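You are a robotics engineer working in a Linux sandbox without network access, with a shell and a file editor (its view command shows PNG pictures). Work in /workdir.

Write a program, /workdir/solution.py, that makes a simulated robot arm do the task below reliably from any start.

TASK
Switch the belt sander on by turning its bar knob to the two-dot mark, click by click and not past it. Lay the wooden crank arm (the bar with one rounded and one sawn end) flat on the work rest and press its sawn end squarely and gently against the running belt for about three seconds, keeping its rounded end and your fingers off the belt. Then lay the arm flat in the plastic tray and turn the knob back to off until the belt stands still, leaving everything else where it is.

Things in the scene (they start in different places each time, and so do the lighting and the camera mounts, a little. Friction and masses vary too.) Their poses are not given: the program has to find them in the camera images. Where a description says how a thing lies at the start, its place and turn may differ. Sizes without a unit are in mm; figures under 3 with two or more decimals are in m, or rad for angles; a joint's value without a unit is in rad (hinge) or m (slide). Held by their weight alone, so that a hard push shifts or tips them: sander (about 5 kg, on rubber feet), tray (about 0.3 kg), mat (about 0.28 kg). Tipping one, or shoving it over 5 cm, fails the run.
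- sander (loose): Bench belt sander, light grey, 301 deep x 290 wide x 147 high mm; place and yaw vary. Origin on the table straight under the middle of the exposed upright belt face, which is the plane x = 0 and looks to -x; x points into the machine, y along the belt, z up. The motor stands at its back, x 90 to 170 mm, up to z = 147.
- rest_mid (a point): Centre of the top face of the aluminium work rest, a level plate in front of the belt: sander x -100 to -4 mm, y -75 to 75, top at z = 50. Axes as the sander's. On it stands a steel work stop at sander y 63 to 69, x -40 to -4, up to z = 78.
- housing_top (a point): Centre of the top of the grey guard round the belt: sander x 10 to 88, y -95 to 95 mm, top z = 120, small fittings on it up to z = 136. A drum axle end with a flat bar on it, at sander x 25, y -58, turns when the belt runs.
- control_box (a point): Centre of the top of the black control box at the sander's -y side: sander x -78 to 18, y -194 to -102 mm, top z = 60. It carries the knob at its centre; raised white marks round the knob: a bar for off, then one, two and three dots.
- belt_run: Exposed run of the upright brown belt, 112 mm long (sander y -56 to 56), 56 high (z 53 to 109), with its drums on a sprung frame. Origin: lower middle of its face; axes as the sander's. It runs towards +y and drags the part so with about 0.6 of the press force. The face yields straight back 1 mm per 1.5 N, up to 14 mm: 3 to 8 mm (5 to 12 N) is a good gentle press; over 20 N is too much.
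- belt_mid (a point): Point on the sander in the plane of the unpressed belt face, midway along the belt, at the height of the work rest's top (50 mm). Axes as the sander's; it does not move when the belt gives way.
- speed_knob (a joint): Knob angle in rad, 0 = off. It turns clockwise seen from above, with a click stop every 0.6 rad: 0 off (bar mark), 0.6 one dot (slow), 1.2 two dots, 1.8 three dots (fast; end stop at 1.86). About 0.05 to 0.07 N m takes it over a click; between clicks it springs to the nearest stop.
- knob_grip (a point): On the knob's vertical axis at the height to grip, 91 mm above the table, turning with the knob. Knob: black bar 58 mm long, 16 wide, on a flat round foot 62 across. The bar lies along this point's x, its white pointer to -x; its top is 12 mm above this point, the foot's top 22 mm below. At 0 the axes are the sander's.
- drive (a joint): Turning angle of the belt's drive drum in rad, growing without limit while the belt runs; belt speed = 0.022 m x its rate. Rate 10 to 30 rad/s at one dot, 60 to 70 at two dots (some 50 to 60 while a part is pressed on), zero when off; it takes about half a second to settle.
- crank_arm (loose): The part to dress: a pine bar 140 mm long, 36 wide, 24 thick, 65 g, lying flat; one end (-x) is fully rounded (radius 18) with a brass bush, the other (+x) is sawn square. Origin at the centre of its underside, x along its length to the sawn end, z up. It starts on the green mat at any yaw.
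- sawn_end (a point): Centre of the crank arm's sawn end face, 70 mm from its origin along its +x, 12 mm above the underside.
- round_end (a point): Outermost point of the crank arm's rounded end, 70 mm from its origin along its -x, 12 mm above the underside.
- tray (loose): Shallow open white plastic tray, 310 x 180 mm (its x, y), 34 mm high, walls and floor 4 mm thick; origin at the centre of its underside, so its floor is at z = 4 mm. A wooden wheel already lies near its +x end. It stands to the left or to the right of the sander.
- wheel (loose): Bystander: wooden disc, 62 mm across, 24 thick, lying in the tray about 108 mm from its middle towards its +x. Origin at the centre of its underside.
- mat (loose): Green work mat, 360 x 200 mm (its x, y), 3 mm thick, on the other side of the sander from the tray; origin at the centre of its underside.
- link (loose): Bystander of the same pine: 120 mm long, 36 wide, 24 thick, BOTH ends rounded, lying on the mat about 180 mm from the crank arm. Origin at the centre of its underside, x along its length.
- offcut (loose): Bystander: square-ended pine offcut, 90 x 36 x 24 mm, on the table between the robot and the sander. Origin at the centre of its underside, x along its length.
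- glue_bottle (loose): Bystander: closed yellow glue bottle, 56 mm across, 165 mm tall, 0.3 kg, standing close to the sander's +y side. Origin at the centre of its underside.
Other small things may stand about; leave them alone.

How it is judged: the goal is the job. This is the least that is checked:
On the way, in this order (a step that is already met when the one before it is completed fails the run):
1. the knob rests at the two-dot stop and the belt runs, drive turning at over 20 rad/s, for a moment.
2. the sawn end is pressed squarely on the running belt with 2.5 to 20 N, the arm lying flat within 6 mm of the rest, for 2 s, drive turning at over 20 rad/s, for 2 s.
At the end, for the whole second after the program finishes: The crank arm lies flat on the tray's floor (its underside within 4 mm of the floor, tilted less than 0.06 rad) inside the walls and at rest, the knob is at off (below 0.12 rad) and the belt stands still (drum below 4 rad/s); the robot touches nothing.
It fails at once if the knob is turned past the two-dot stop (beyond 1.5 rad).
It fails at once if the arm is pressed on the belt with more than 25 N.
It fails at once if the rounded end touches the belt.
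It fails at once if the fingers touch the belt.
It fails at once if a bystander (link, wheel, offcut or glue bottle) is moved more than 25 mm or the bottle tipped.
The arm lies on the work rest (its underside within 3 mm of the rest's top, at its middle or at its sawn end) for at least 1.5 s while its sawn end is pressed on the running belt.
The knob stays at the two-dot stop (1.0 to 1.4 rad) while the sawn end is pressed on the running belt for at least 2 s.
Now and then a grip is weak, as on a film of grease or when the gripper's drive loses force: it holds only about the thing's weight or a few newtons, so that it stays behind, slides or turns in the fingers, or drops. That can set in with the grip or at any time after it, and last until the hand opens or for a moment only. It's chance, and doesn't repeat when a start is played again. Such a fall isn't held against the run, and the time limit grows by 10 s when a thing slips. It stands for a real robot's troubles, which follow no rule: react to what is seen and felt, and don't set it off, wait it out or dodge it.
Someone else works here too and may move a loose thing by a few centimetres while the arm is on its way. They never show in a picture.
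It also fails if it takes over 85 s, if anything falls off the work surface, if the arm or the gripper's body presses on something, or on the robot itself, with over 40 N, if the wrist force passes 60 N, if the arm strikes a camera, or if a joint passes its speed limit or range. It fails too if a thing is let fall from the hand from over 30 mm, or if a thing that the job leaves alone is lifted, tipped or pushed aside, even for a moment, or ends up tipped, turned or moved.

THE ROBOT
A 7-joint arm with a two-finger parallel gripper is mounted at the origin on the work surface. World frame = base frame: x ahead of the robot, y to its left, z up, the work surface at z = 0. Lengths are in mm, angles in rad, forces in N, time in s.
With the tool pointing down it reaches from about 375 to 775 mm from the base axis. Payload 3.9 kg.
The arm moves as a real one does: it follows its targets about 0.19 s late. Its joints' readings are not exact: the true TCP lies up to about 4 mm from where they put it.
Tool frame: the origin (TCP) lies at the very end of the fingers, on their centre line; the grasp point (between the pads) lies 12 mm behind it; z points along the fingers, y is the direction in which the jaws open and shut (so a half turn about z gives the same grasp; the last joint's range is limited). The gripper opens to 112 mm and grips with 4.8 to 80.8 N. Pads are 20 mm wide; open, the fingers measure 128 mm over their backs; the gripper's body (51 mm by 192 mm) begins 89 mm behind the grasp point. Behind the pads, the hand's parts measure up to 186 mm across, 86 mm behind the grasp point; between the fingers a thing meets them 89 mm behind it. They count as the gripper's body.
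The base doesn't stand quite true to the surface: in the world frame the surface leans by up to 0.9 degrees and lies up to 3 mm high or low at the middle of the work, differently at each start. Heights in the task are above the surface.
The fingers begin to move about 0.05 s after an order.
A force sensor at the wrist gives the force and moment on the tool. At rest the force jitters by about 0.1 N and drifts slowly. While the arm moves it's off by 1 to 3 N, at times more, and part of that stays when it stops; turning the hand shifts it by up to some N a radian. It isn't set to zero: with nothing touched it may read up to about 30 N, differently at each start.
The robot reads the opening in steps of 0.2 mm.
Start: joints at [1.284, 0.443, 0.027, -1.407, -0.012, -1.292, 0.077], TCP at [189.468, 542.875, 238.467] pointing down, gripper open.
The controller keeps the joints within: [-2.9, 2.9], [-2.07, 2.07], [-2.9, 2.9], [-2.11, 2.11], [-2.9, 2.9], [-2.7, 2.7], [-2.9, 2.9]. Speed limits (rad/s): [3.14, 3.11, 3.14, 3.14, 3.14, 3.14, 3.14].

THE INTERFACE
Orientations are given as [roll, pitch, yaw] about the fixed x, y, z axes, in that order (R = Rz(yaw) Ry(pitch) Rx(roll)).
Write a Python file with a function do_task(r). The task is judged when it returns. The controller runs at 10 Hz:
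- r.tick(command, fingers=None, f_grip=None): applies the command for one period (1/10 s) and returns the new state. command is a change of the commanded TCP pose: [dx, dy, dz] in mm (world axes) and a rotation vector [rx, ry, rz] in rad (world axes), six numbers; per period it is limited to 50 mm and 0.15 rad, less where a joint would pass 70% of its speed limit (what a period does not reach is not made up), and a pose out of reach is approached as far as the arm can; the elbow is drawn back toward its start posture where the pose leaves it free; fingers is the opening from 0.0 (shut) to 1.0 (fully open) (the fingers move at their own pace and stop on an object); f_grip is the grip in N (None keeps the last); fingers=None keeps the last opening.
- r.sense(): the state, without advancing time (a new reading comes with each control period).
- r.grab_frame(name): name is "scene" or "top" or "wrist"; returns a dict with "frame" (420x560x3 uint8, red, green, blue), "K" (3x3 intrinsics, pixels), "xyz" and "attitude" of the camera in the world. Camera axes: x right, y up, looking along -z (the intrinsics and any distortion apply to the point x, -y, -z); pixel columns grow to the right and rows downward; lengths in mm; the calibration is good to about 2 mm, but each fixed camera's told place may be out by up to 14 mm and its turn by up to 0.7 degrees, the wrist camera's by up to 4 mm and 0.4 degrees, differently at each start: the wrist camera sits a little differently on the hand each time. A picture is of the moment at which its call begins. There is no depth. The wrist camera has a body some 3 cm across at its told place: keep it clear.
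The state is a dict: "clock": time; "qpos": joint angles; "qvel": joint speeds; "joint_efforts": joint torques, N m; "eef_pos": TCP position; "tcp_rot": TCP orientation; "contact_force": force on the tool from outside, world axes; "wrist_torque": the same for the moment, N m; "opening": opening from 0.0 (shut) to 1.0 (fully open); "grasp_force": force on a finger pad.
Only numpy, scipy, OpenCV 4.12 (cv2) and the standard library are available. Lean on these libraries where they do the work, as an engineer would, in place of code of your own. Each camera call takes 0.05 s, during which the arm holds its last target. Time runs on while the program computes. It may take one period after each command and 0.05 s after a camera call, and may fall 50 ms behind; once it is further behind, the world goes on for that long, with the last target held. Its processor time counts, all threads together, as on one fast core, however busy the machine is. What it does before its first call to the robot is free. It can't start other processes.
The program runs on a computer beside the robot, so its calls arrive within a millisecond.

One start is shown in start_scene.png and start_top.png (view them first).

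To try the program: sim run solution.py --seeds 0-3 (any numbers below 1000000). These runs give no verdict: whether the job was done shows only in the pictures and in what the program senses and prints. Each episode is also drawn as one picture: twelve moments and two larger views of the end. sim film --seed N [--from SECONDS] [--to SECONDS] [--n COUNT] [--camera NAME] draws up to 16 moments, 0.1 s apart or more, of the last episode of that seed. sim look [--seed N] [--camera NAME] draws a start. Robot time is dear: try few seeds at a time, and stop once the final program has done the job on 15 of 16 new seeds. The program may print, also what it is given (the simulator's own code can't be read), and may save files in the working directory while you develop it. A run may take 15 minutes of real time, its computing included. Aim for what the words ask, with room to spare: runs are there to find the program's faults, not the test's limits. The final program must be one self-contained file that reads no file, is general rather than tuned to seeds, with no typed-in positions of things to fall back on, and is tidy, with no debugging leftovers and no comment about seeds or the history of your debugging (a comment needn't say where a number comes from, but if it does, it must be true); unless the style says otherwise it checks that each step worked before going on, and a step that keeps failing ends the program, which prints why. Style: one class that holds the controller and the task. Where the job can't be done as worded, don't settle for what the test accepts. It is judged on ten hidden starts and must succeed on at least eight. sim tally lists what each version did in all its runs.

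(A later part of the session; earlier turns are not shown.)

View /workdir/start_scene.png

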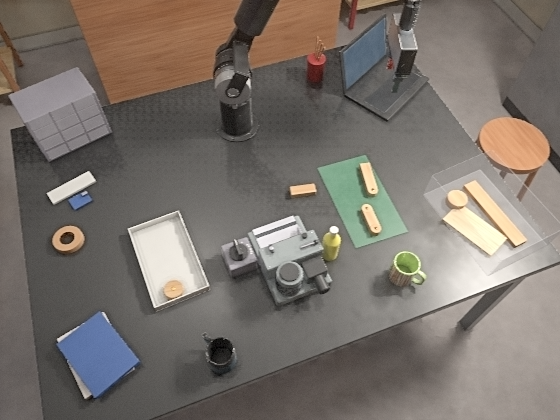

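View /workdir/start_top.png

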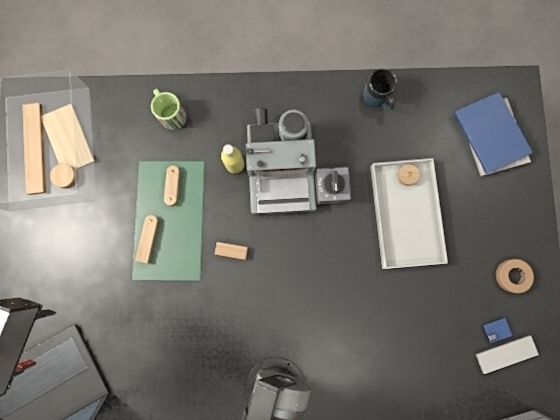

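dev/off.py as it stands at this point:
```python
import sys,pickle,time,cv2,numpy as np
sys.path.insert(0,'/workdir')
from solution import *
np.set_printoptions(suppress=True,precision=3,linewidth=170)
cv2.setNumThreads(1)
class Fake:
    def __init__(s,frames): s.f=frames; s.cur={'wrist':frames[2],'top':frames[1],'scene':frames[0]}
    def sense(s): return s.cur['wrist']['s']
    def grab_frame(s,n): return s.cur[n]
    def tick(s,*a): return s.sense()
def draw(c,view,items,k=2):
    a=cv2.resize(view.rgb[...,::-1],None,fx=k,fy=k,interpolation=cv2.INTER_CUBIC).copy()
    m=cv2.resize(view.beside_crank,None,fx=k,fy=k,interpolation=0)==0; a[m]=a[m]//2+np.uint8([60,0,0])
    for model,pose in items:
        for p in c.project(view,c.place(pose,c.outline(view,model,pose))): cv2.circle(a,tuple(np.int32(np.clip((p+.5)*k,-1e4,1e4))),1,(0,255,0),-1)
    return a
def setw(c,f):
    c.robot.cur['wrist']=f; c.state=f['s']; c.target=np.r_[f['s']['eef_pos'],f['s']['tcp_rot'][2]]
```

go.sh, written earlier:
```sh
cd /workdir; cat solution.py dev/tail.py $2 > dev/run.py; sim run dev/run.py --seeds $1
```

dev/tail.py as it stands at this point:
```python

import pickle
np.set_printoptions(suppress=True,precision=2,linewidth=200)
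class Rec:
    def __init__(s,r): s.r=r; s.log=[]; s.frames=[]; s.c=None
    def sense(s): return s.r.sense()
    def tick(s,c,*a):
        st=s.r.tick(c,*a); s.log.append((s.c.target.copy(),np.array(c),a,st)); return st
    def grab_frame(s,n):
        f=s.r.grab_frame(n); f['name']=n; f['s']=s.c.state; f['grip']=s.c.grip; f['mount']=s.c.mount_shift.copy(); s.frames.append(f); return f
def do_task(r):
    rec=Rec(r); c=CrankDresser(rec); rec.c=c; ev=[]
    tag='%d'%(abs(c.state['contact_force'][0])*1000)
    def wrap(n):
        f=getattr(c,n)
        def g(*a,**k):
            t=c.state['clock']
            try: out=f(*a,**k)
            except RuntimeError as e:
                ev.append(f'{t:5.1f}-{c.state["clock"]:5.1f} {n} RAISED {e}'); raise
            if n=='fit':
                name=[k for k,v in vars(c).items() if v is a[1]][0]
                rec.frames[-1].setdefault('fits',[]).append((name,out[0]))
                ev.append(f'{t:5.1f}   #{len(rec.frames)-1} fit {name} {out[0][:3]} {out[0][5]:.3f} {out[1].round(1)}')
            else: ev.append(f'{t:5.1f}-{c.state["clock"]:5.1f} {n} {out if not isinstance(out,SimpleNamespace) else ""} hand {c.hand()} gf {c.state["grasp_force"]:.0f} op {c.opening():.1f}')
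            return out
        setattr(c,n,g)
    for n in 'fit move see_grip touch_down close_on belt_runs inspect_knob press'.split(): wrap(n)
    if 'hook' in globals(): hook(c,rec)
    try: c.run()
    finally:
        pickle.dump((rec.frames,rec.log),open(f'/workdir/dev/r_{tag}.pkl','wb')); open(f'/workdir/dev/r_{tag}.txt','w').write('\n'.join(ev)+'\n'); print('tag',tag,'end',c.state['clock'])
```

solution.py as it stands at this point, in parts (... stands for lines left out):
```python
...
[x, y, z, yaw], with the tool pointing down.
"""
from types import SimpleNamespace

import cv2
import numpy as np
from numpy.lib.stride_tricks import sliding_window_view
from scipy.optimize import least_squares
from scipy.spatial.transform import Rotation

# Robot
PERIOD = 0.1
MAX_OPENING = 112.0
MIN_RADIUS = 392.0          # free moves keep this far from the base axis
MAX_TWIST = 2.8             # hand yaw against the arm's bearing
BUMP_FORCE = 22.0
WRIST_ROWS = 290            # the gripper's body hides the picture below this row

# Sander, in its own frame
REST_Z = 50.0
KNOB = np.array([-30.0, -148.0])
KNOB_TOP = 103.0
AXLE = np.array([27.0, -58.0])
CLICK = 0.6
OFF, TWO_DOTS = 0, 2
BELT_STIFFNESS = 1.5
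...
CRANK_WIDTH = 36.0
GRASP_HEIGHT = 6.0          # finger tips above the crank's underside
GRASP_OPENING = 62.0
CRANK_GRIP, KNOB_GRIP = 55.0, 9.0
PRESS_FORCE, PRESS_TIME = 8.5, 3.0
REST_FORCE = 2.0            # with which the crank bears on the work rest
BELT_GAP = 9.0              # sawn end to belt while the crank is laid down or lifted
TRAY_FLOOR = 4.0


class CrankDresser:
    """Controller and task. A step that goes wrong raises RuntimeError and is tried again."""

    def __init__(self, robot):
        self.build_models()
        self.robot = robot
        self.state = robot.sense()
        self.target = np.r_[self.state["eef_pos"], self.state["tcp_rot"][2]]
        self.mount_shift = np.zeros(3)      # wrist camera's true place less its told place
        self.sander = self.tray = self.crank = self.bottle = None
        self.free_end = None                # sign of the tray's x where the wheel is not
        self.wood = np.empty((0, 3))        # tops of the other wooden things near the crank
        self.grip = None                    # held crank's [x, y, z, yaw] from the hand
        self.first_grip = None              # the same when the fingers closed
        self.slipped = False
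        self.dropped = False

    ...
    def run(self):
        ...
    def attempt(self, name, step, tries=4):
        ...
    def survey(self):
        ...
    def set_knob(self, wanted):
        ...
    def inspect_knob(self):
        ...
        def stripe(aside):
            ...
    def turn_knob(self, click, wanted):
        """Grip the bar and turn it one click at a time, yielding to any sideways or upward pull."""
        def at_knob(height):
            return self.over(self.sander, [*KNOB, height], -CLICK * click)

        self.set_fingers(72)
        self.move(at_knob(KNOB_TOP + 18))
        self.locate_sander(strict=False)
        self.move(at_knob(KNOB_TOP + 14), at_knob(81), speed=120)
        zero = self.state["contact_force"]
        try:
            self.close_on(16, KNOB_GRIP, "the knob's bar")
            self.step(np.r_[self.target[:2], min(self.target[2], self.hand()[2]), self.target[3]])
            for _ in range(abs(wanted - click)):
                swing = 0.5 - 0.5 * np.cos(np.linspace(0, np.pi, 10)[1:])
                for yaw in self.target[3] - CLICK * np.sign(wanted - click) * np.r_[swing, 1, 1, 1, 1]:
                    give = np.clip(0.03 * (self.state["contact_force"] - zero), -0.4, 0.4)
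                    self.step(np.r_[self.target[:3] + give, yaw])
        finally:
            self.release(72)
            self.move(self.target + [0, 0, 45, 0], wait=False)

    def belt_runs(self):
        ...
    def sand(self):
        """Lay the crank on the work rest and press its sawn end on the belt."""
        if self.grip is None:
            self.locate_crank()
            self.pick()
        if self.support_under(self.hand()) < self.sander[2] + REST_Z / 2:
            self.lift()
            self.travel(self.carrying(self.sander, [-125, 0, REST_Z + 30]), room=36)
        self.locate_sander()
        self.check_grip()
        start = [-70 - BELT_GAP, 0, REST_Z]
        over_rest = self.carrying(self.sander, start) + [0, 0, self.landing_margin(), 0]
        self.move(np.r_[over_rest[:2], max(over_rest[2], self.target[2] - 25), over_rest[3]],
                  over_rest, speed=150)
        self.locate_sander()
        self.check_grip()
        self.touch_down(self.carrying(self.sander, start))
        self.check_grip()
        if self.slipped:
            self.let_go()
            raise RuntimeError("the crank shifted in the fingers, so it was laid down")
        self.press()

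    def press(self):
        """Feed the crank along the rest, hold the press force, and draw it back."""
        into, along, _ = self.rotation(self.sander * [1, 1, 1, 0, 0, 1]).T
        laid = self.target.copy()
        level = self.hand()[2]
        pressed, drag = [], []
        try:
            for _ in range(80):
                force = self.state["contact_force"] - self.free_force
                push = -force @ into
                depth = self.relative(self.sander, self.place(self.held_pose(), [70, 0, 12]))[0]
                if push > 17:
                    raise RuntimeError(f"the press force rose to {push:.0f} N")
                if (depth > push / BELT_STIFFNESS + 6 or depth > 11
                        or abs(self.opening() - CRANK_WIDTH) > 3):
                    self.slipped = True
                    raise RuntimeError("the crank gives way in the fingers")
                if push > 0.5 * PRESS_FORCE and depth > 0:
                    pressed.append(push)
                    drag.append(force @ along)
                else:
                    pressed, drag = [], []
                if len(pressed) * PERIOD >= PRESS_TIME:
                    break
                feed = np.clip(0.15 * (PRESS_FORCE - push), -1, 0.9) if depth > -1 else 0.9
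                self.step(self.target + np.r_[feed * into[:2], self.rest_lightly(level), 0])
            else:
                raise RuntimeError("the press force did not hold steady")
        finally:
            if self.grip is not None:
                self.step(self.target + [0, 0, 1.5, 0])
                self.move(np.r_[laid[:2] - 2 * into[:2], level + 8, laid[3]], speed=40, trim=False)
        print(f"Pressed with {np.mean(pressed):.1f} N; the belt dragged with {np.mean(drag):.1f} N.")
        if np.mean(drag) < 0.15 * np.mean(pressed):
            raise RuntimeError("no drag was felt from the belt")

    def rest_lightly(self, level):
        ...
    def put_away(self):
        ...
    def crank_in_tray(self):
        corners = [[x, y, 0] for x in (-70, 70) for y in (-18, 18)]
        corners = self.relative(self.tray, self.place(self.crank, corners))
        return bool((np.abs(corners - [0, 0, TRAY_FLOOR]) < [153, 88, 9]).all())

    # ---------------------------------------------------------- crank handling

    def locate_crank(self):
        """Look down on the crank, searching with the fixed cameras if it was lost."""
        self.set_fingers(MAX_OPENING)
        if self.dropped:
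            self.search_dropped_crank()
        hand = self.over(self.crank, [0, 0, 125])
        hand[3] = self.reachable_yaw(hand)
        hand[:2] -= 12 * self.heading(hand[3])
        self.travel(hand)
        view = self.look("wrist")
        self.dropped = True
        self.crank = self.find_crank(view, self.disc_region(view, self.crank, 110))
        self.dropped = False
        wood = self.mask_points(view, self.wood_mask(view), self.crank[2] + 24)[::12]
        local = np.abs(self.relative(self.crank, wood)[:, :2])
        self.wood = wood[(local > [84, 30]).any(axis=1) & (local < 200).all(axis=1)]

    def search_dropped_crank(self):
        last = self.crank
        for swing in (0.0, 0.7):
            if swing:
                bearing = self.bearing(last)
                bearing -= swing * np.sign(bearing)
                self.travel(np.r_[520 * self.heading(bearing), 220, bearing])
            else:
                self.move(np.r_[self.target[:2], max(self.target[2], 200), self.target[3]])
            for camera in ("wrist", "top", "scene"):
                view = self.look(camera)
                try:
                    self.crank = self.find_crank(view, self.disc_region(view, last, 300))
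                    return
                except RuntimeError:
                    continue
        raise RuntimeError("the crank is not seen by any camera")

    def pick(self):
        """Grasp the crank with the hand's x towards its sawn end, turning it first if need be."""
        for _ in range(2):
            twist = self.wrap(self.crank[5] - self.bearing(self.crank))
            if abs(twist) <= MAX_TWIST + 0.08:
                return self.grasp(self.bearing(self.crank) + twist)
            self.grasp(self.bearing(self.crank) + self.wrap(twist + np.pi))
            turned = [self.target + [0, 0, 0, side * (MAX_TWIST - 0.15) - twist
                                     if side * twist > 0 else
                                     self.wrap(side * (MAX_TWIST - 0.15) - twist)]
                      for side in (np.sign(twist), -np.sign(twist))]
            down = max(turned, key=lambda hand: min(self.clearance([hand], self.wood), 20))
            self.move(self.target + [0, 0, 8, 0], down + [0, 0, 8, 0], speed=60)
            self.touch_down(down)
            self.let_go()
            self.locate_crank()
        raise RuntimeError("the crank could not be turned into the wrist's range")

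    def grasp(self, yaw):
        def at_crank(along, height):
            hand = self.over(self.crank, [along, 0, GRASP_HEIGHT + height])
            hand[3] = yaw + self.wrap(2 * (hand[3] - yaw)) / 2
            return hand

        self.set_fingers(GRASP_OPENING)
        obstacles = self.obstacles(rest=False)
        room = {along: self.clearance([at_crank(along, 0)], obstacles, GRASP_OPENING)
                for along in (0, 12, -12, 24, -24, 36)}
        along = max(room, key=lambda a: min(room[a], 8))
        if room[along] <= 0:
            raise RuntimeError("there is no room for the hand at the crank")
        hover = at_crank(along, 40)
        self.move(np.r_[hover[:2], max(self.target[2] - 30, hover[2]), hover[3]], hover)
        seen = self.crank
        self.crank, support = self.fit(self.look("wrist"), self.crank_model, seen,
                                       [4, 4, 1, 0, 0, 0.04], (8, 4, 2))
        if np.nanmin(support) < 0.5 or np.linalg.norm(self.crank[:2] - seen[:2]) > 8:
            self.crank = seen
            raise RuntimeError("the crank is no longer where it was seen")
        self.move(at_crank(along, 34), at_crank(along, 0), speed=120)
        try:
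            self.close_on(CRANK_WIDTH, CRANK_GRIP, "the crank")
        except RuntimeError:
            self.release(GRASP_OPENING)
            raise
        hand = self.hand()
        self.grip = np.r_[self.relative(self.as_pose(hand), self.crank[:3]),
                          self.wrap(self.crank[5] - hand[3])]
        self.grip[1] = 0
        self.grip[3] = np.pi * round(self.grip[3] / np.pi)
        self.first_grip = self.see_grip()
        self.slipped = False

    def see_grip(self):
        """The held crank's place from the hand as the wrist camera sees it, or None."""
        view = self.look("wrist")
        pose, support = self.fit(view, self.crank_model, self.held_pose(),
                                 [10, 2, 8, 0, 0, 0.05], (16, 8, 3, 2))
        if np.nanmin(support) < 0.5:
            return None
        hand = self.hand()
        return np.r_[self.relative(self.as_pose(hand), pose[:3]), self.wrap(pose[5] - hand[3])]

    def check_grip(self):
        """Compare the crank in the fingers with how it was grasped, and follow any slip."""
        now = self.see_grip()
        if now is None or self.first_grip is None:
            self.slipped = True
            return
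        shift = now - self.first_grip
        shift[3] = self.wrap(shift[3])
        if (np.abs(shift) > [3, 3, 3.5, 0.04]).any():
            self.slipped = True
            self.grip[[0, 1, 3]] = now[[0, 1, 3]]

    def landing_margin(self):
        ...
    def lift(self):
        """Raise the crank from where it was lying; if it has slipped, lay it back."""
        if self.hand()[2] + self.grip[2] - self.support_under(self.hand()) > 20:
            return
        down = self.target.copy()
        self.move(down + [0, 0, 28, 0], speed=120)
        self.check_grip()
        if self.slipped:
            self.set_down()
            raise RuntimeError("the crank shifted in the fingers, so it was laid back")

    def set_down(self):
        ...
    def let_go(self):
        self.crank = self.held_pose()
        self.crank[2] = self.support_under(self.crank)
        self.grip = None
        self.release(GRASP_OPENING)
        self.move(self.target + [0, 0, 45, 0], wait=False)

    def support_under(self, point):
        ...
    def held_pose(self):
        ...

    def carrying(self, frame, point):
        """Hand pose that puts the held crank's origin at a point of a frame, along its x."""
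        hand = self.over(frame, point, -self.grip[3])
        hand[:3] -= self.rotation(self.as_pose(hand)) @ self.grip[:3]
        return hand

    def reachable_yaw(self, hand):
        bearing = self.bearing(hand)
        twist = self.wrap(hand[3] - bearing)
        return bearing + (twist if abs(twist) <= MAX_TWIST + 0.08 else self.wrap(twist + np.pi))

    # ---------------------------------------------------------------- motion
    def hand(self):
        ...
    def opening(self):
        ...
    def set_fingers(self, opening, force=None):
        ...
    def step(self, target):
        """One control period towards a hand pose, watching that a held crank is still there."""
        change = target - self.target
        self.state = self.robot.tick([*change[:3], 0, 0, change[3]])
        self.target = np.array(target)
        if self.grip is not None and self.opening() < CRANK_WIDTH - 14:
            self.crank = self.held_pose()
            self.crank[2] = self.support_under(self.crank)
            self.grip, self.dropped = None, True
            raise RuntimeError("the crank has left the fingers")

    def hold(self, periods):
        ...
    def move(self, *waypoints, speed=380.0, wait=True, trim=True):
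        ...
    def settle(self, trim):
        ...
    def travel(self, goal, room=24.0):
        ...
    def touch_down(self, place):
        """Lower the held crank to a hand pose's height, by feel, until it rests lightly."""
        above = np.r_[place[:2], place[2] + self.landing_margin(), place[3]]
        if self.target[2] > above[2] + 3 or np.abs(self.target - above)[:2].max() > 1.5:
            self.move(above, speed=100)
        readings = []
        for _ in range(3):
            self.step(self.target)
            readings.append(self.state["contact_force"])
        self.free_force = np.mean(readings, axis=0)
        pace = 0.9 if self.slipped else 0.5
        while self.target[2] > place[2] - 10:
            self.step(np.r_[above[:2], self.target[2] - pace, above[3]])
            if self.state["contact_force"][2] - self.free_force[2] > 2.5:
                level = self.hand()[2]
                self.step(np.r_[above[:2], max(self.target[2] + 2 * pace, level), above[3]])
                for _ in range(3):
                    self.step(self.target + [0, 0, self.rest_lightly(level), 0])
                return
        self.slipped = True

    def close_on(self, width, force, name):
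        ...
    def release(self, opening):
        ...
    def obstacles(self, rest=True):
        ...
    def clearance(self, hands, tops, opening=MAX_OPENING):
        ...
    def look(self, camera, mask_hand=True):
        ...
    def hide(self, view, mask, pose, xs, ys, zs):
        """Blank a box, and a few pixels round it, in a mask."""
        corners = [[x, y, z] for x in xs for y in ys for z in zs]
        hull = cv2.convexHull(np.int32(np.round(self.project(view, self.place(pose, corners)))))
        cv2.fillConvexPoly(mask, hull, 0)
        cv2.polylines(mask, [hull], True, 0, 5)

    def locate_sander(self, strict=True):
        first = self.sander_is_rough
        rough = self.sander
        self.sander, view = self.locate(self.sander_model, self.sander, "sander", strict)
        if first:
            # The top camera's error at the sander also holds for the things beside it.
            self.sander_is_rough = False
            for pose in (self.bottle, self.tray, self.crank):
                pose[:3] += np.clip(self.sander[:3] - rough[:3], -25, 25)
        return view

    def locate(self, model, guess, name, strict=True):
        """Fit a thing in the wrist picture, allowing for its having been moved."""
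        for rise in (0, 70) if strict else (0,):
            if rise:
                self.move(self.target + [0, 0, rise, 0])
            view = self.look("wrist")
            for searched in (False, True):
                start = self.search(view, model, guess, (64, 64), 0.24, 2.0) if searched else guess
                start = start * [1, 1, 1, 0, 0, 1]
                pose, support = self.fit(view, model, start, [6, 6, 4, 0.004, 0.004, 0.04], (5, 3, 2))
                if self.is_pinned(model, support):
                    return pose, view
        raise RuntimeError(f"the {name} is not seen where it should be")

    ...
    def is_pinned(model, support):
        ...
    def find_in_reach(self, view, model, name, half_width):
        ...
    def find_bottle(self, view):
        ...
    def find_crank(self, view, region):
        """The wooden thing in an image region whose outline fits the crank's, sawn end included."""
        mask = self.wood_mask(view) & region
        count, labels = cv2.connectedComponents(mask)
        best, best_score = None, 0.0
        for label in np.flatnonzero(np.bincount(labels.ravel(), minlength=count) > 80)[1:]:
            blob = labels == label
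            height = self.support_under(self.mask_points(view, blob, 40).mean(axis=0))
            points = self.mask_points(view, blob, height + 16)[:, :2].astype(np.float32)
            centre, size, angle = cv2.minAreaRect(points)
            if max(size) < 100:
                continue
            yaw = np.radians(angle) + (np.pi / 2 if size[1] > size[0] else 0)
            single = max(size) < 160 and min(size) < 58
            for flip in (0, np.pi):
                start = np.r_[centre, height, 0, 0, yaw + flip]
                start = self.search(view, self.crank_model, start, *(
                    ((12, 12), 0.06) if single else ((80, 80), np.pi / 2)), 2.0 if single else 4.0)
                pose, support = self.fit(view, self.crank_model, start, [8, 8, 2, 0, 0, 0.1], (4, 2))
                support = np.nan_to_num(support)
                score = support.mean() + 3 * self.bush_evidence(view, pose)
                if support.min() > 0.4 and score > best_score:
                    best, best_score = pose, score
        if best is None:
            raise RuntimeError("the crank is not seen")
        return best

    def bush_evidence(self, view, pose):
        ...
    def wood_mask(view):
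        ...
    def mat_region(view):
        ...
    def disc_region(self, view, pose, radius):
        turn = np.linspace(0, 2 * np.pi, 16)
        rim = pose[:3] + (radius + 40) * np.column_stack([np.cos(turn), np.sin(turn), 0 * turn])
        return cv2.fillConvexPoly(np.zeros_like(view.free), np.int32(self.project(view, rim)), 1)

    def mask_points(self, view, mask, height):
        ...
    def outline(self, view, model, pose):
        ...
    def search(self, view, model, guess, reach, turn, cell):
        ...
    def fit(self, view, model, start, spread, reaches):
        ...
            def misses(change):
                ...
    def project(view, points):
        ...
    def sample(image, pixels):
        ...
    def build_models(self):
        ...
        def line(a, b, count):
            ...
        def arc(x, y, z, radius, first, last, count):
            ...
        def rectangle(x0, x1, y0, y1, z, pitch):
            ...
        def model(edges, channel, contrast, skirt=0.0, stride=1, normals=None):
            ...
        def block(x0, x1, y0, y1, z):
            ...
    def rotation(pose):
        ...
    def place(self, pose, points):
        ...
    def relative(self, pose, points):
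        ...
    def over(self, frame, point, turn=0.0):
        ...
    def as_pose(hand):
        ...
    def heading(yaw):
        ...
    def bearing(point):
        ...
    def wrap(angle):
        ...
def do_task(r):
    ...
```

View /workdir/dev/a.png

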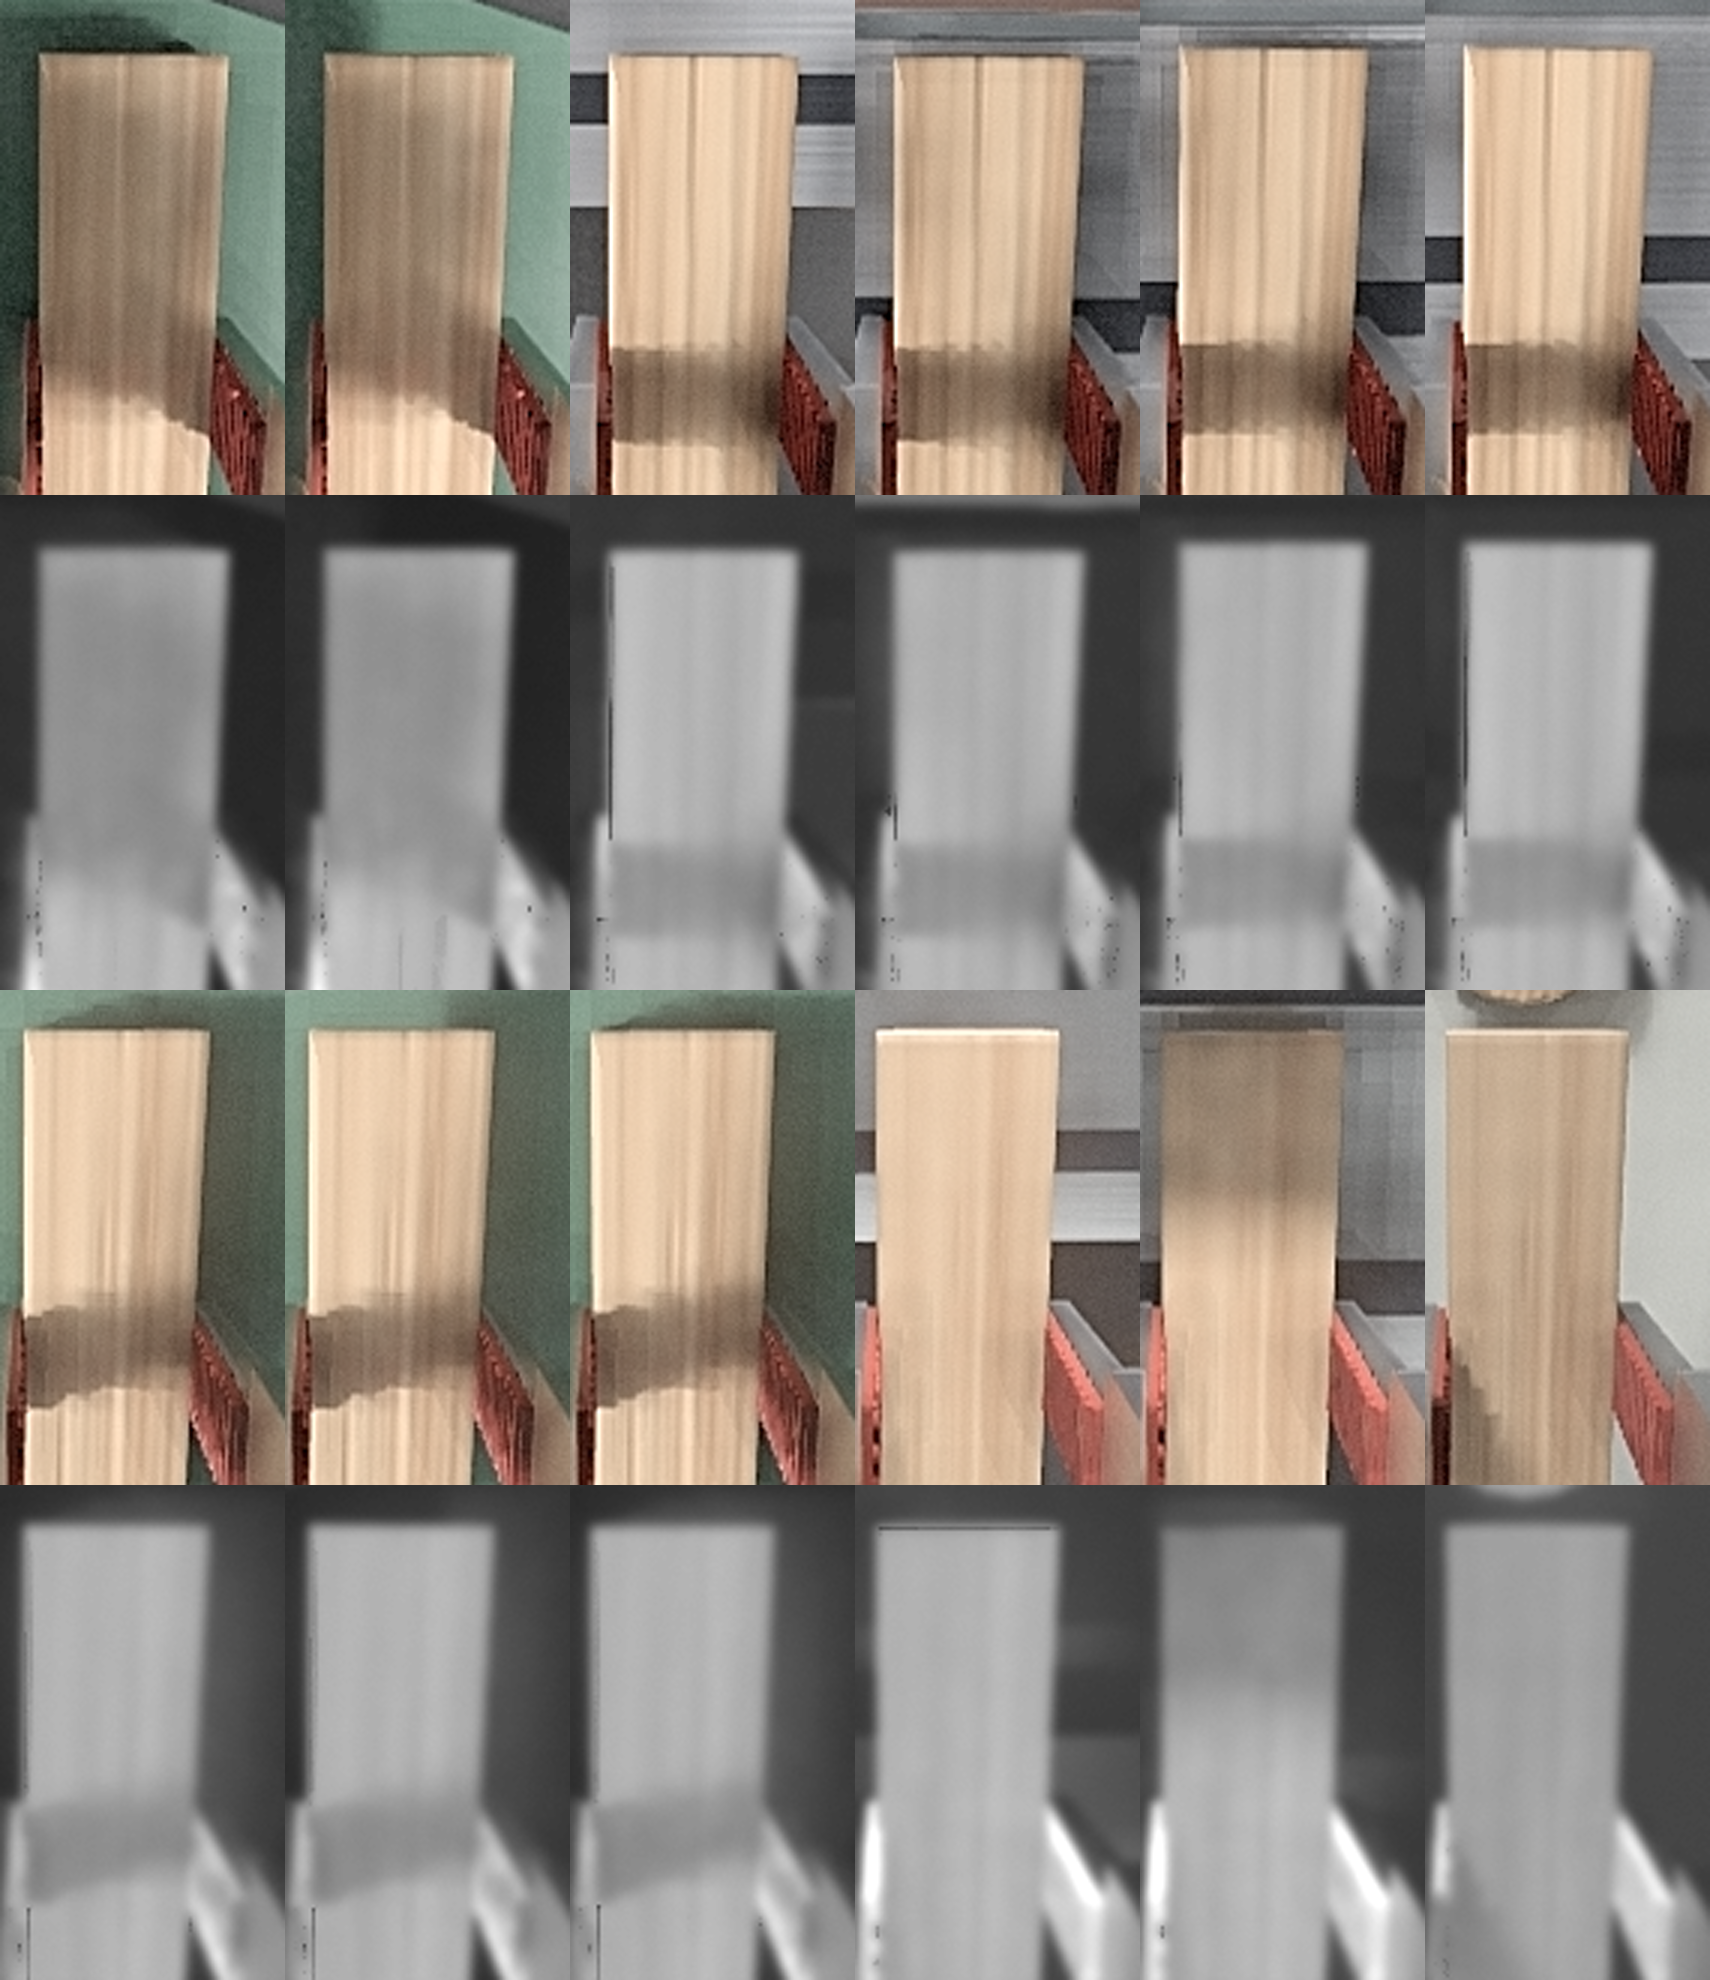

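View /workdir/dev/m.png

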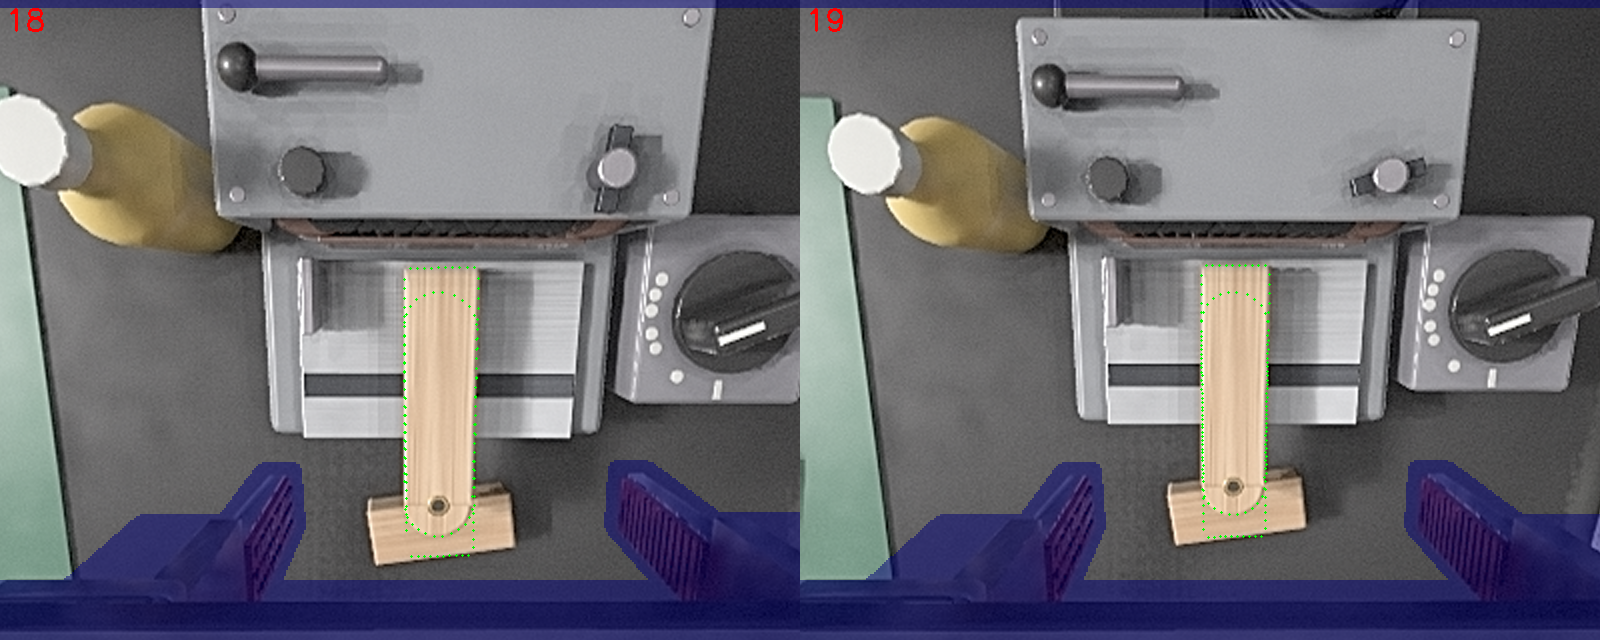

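```bash
cd /workdir; python3 - <<'E'
s=open('solution.py').read()
def rep(a,b):
    global s
    assert s.count(a)==1,(s.count(a),a)
    s=s.replace(a,b)
def between(a,b,new):
    global s
    i=s.index(a); j=s.index(b,i); s=s[:i]+new+s[j:]
between('''        self.first_grip = self.see_grip()''','    def lift','''        self.shifted = 0.0
        view = self.look("wrist")
        seen = self.see_grip(view)
        if seen is None:
            self.let_go()
            raise RuntimeError("the crank is not seen between the fingers")
        self.grip[0] = seen[0]
        self.first_look = (seen, self.grain(view))

    def see_grip(self, view):
        """The held crank's [x, y, z, yaw] from the hand, going by its outline, or None."""
        pose, support = self.fit(view, self.crank_model, self.held_pose(),
                                 [10, 2, 4, 0, 0, 0.05], (16, 8, 3, 2))
        if not np.nanmin(support) > 0.5:
            return None
        hand = self.hand()
        return np.r_[self.relative(self.as_pose(hand), pose[:3]), self.wrap(pose[5] - hand[3])]

    def grain(self, view):
        """The stripes of the wood across the held crank's top, under the wrist camera."""
        y, x = np.meshgrid(GRAIN_Y, np.arange(40, 62, 0.6))
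        top = self.place(self.as_pose(self.hand()), np.dstack([x, y, 0 * x + 24 + self.grip[2]]))
        stripes = np.log(self.sample(view.grey, self.project(view, top)) + 10).mean(axis=0)
        return stripes - gaussian_filter1d(stripes, 6, mode="nearest")

    def grain_rise(self, before, now):
        """How far the crank's top has come towards the camera, from the stretch of its grain."""
        rises, slides = np.arange(-24, 24.1, 0.5), np.arange(-5, 5.1, 0.1)
        inner = np.abs(GRAIN_Y) <= 13
        stretch = 1 / (1 - rises / CAMERA_TO_CRANK)
        trials = np.interp(stretch[:, None, None] * GRAIN_Y[inner] + slides[:, None], GRAIN_Y, now)
        match = trials @ before[inner] / np.linalg.norm(trials, axis=2)
        return rises[match.max(axis=1).argmax()]

    def check_grip(self):
        """Compare the crank in the fingers with how it was grasped, and follow any slip."""
        view = self.look("wrist")
        seen, (first_seen, first_grain) = self.see_grip(view), self.first_look
        if seen is None:
            self.shifted = 18.0
            return
        rise = abs(self.grain_rise(first_grain, self.grain(view)))
        turn = self.wrap(seen[3] - first_seen[3])
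        if rise > 3 or abs(seen[0] - first_seen[0]) > 3 or abs(turn) > 0.04:
            self.shifted = max(rise, 3.0)
            self.grip[[0, 1, 3]] = seen[[0, 1, 3]]

    def landing_margin(self):
        """How far above its place the crank may meet a surface."""
        return 8 + 1.5 * self.shifted

''')
rep('''        self.first_grip = None              # the same when the fingers closed
        self.slipped = False
        self.dropped = False
''','''        self.first_look = None              # its outline and grain when the fingers closed
        self.shifted = 0.0                  # about how far it has slipped since
''')
s=s.replace("if self.slipped:","if self.shifted:").replace("self.slipped = True","self.shifted = max(self.shifted, 3.0)")
rep("pace = 0.9 if self.slipped else 0.5","pace = 0.9 if self.shifted else 0.55")
rep("self.grip, self.dropped = None, True","self.grip = None")
rep("from scipy.optimize","from scipy.ndimage import gaussian_filter1d\nfrom scipy.optimize")
rep("\n# Sander, in","CAMERA_TO_CRANK = 172.0     # from the wrist camera down to a held crank's top\n\n# Sander, in")
rep("TRAY_FLOOR = 4.0\n","TRAY_FLOOR = 4.0\nGRAIN_Y = np.arange(-16, 16.1, 0.25)\n")
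between('    def locate_crank','    def search_dropped','''    def locate_crank(self):
        """Look down on the crank, searching farther afield if it is not where it was last."""
        self.set_fingers(MAX_OPENING)
        view = self.look_down_on_crank()
        try:
            self.crank = self.find_crank(view, self.disc_region(view, self.crank, 150))
        except RuntimeError:
            self.search_for_crank()
            view = self.look_down_on_crank()
            self.crank = self.find_crank(view, self.disc_region(view, self.crank, 150))
        mask = self.wood_mask(view)
        local = np.abs(self.relative(self.crank, self.mask_points(view, mask, self.crank[2] + 24))[:, :2])
        others = (local > [84, 30]).any(axis=1) & (local < 200).all(axis=1)
        self.wood = self.mask_points(view, mask, self.sander[2] + 27)[others][::12]

    def look_down_on_crank(self):
        hand = self.over(self.crank, [0, 0, 125])
        twist = self.wrap(hand[3] - self.bearing(hand))
        hand[3] = self.bearing(hand) + self.wrap(twist + np.pi * (abs(twist) > MAX_TWIST - 0.08))
        hand[:2] -= 12 * self.heading(hand[3])
        self.travel(hand)
        return self.look("wrist")

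''')
rep("def search_dropped_crank","def search_for_crank")
rep("max(self.target[2], 200), self.target[3]])","self.target[2] + 110, self.target[3]])")
rep("(radius + 40)","radius")
rep("last, 300","last, 320")
between('    def reachable_yaw','    # -----','')
rep("MAX_TWIST = 2.8 ","MAX_TWIST = 2.88")
between("            if abs(twist) <= MAX_TWIST + 0.08","            down = max(",'''            if abs(twist) <= MAX_TWIST:
                return self.grasp(self.bearing(self.crank) + twist)
            self.grasp(self.bearing(self.crank) + self.wrap(twist + np.pi))
            turned = [self.target + [0, 0, 0, self.wrap(side * (MAX_TWIST - 0.22) - twist)]
                      for side in (np.sign(twist), -np.sign(twist))]
''')
rep('''                score = support.mean() + 3 * self.bush_evidence(view, pose)
                if support.min() > 0.4 and score > best_score:''','''                bush = self.bush_evidence(view, pose)
                score = support.mean() + 3 * bush
                # Other wood may lie behind the rounded end, so the bush can vouch for that edge.
                if support[:3].min() > 0.4 and (support[3] > 0.4 or bush > 0.2) and score > best_score:''')
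rep('''        self.locate_sander(strict=False)
''','''        seen, support = self.fit(self.look("wrist"), self.sander_model, self.sander,
                                 [2, 2, 0, 0, 0, 0], (5, 3, 2))
        if not np.nanmean(support) > 0.45:
            raise RuntimeError("the knob is no longer where it was seen")
        self.sander = seen
''')
rep("def locate_sander(self, strict=True)","def locate_sander(self)")
rep('"sander", strict)','"sander")')
rep("guess, name, strict=True)","guess, name)")
rep("(0, 70) if strict else (0,)","(0, 70)")
open('solution.py','w').write(s)
t=open('dev/tail.py').read().replace("see_grip touch","see_grip grain_rise touch").replace("print('tag',tag,","print('maxq',np.abs([l[3]['qpos'] for l in rec.log]).max(0),'tag',tag,")
open('dev/tail.py','w').write(t)
E
cd dev; cat > t4.py <<'E'
from off import *
for t in ['3549','951','266','3181','8005']:
    fr,log=pickle.load(open(f'r_{t}.pkl','rb'))
    c=CrankDresser(Fake(fr)); ref=None; out=[]; last=None
    for i,f in enumerate(fr):
        if f['name']!='wrist': continue
        if f['grip'] is None: ref=None; continue
        setw(c,f); c.grip=f['grip']; c.mount_shift=f['mount']; v=c.look('wrist'); g=c.grain(v)
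        if ref is None: ref=g; out.append(f'| ({np.std(g):.3f})'); 
        else: out.append(c.grain_rise(ref,g))
        if i==fr.index(f) if False else False: pass
        if len(out)==2:
            s=6; c.grip=c.grip+[0,0,-s,0]; print('synthetic 6:',c.grain_rise(ref,c.grain(v)))
    print(t,*out)
fr,log=pickle.load(open(f'r_3181.pkl','rb')); c=CrankDresser(Fake(fr)); c.sander=fr[15]['fits'][0][1]
for i in (18,19,21):
    f=fr[i]; setw(c,f); c.mount_shift=f['mount']; v=c.look('wrist')
    try: p=c.find_crank(v,v.free); print(p,c.bush_evidence(v,p))
    except RuntimeError as e: print(e)
E
python3 t4.py
```

```text
synthetic 6: 6.0
3549 | (0.026) -0.5 0.0 0.0 0.0 -0.5 -1.0 -0.5 -0.5 -0.5 -1.5 -0.5 -0.5 -0.5 -1.0
synthetic 6: 5.0
951 | (0.012) -0.5 | (0.012) 0.0 1.5 1.0 -1.0 -0.5 -0.5 1.0 0.5 0.5
synthetic 6: 5.5
266 | (0.020) | (0.019) -0.5 -3.5 -3.0 -3.0 -2.5 -3.5 | (0.025) 0.0 0.0 0.0 0.5 0.0 0.0 | (0.025) 0.0 | (0.025) -0.5 | (0.025) 0.0
synthetic 6: 6.0
3181 | (0.027) 0.0 -3.5 -3.0 -3.5 -3.5 -3.5
synthetic 6: 5.5
8005 | (0.036) 0.5 -1.5 -0.5 0.0 -0.5 -1.0 -1.0 -1.0 -1.0
[481.086  11.132  48.573   0.      0.      0.039] 0.54747283
[481.196  11.17   48.089   0.      0.      0.036] 0.5251765
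the crank is not seen
```

```bash
cd /workdir/dev; cat > t5.py <<'E'
from off import *
rows=[]
for t,ids in (('266',[14,15,17,19,20]),('3181',[11,12,14,16,17])):
    fr,log=pickle.load(open(f'r_{t}.pkl','rb')); c=CrankDresser(Fake(fr)); a=np.full((420,1300,3),255,'u1'); cr=[]
    for k,i in enumerate(ids):
        f=fr[i]; setw(c,f); c.grip=f['grip']; c.mount_shift=f['mount']; v=c.look('wrist'); g=c.grain(v)
        cv2.polylines(a,[np.int32(np.c_[(GRAIN_Y+16)*40,60+k*75-g*700])],False,(0,0,0),1)
        cr.append(cv2.resize(f['frame'][135:240,270:356,::-1],(260,320),interpolation=cv2.INTER_CUBIC))
    for x in range(0,1300,80): cv2.line(a,(x,0),(x,420),(255,200,200))
    rows+=[a,np.hstack(cr)]
cv2.imwrite('a.png',np.vstack(rows))
E
python3 t5.py
```

View /workdir/dev/a.png

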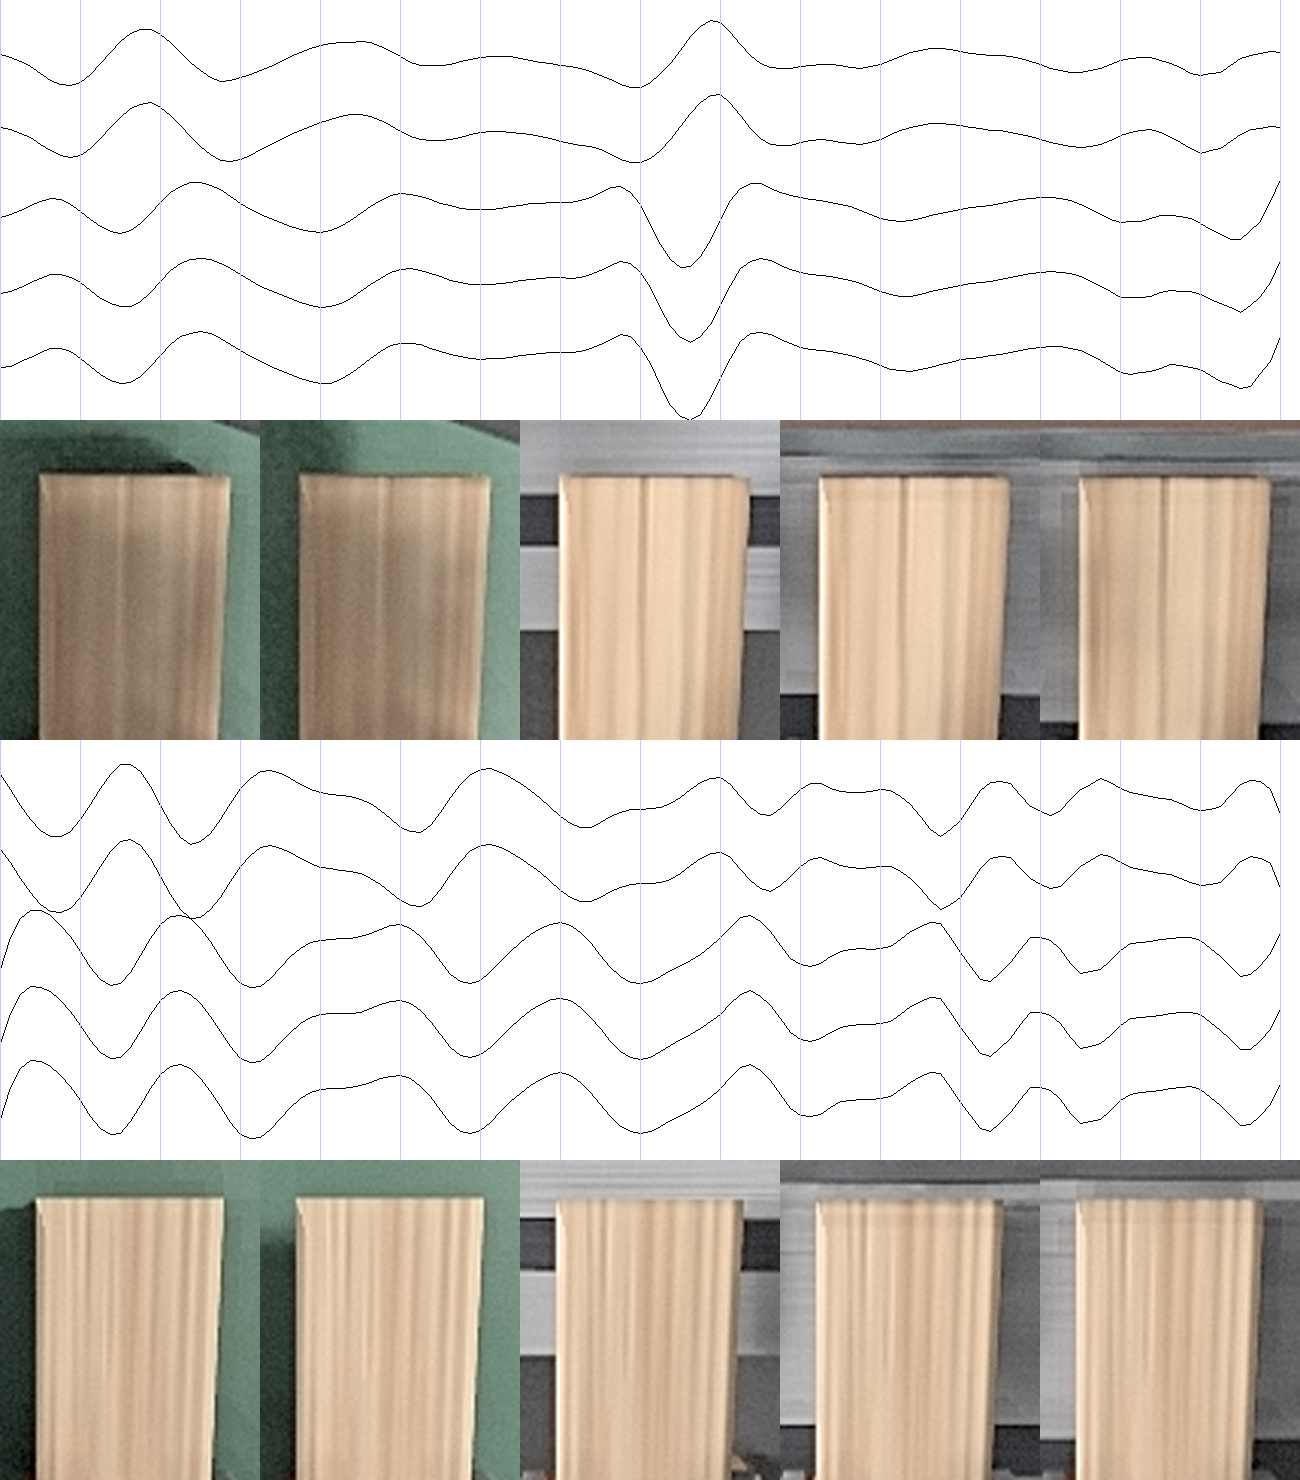

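```bash
cd /workdir; python3 - <<'E'
s=open('solution.py').read()
def rep(a,b):
    global s
    assert s.count(a)==1,(s.count(a),a)
    s=s.replace(a,b)
rep("np.arange(-5, 5.1, 0.1)","np.arange(-1, 1.05, 0.1)")
rep("        match = trials @ before[inner] / np.linalg.norm(trials, axis=2)","        # The stripes are relief, so they invert when the light comes from the other side.\n        match = np.abs(trials @ before[inner]) / np.linalg.norm(trials, axis=2)")
rep("        rise = abs(self.grain_rise(first_grain, self.grain(view)))\n","        # The outline's size varies with the background and the grain with the light: both must agree.\n        rise = min(abs(seen[2] - first_seen[2]), abs(self.grain_rise(first_grain, self.grain(view))))\n")
rep("[10, 2, 4, 0, 0, 0.05]","[10, 2, 8, 0, 0, 0.05]")
open('solution.py','w').write(s)
E
(cd dev; python3 t4.py); bash dev/go.sh 5-10
```

```text
synthetic 6: 6.0
3549 | (0.026) -0.5 0.0 0.0 0.0 -0.5 -1.0 -0.5 -0.5 -0.5 -1.5 -0.5 -0.5 -0.5 -1.0
synthetic 6: 5.0
951 | (0.012) -0.5 | (0.012) 0.0 1.5 1.0 -1.0 -0.5 -0.5 1.0 0.5 0.5
synthetic 6: 5.5
266 | (0.020) | (0.019) -0.5 0.0 0.5 0.0 0.5 0.5 | (0.025) 0.0 0.0 0.0 0.5 0.0 0.0 | (0.025) 0.0 | (0.025) -0.5 | (0.025) 0.0
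synthetic 6: 6.0
3181 | (0.027) 0.0 0.5 0.0 0.5 1.0 1.0
synthetic 6: 5.5
8005 | (0.036) 0.5 -1.5 -0.5 0.0 -0.5 -1.0 -1.0 -1.0 -1.0
[481.086  11.132  48.573   0.      0.      0.039] 0.54747283
[481.196  11.17   48.089   0.      0.      0.036] 0.5251765
the crank is not seen
seed 5: ran (49.04 s, 0.09 s of it while the program computed)
  peaks (forces smoothed over 0.04 s; joint_speed as a share of its limit): {'wrist_N': 16.75, 'joint_speed': 0.38}
  printed:
      0.0 s  survey: done
     12.0 s  switch on: done
    Pressed with 7.7 N; the belt dragged with 3.6 N.
     28.7 s  sand: done
     36.6 s  put away: done
     47.7 s  switch off: done
    Job done.
    maxq [1.28 0.81 0.28 2.03 0.17 1.29 1.17] tag 1463 end 47.6917
seed 6: stopped at 27.48 s: the force at the wrist passed 60 N (27.48 s)
  peaks (forces smoothed over 0.04 s; joint_speed as a share of its limit): {'wrist_N': 60.03, 'joint_speed': 0.51}
  printed:
      0.0 s  survey: done
     12.2 s  switch on: done
    maxq [1.28 0.71 0.24 1.77 0.14 1.29 1.85] tag 3420 end 27.4
seed 7: ran (52.77 s, 0.17 s of it while the program computed)
  peaks (forces smoothed over 0.04 s; joint_speed as a share of its limit): {'wrist_N': 16.67, 'joint_speed': 0.38}
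  printed:
      0.0 s  survey: done
     12.6 s  switch on: done
    Pressed with 7.4 N; the belt dragged with 3.5 N.
     32.2 s  sand: done
     40.8 s  put away: done
     51.4 s  switch off: done
    Job done.
    maxq [1.28 0.75 0.48 1.88 0.3  1.29 1.56] tag 1885 end 51.4167
seed 8: ran (74.54 s, 0.14 s of it while the program computed)
  peaks (forces smoothed over 0.04 s; joint_speed as a share of its limit): {'wrist_N': 10.84, 'joint_speed': 0.38}
  printed:
      0.0 s  survey: done
     12.3 s  switch on: done
     29.9 s  sand: the crank gives way in the fingers
     34.2 s  sand: the crank shifted in the fingers, so it was laid down
     41.5 s  sand: the crank shifted in the fingers, so it was laid down
    Pressed with 8.2 N; the belt dragged with 4.6 N.
     54.0 s  sand: done
     62.1 s  put away: done
     73.2 s  switch off: done
    Job done.
    maxq [1.28 0.78 0.46 1.85 0.27 1.32 2.49] tag 173 end 73.1917
seed 9: ran (53.73 s, 0.08 s of it while the program computed)
  peaks (forces smoothed over 0.04 s; joint_speed as a share of its limit): {'wrist_N': 15.34, 'joint_speed': 0.38}
  printed:
      0.0 s  survey: done
     12.1 s  switch on: done
    Pressed with 7.5 N; the belt dragged with 2.8 N.
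     32.4 s  sand: done
     41.2 s  put away: done
     52.4 s  switch off: done
    Job done.
    maxq [1.28 0.7  0.49 2.01 0.3  1.29 2.59] tag 3461 end 52.3833
seed 10: ran (51.71 s, 0.16 s of it while the program computed)
  peaks (forces smoothed over 0.04 s; joint_speed as a share of its limit): {'wrist_N': 15.7, 'joint_speed': 0.38}
  printed:
      0.0 s  survey: done
     12.6 s  switch on: done
    Pressed with 7.4 N; the belt dragged with 2.9 N.
     31.8 s  sand: done
     39.9 s  put away: done
     50.4 s  switch off: done
    Job done.
    maxq [1.28 0.73 0.51 1.77 0.31 1.29 1.86] tag 2314 end 50.3583
seed 5 drawn, picture: /workdir/pics/film_16_5.png
seed 6 drawn, picture: /workdir/pics/film_16_6.png
seed 7 drawn, picture: /workdir/pics/film_16_7.png
seed 8 drawn, picture: /workdir/pics/film_16_8.png
seed 9 drawn, picture: /workdir/pics/film_16_9.png
seed 10 drawn, picture: /workdir/pics/film_16_10.png
6 run
```

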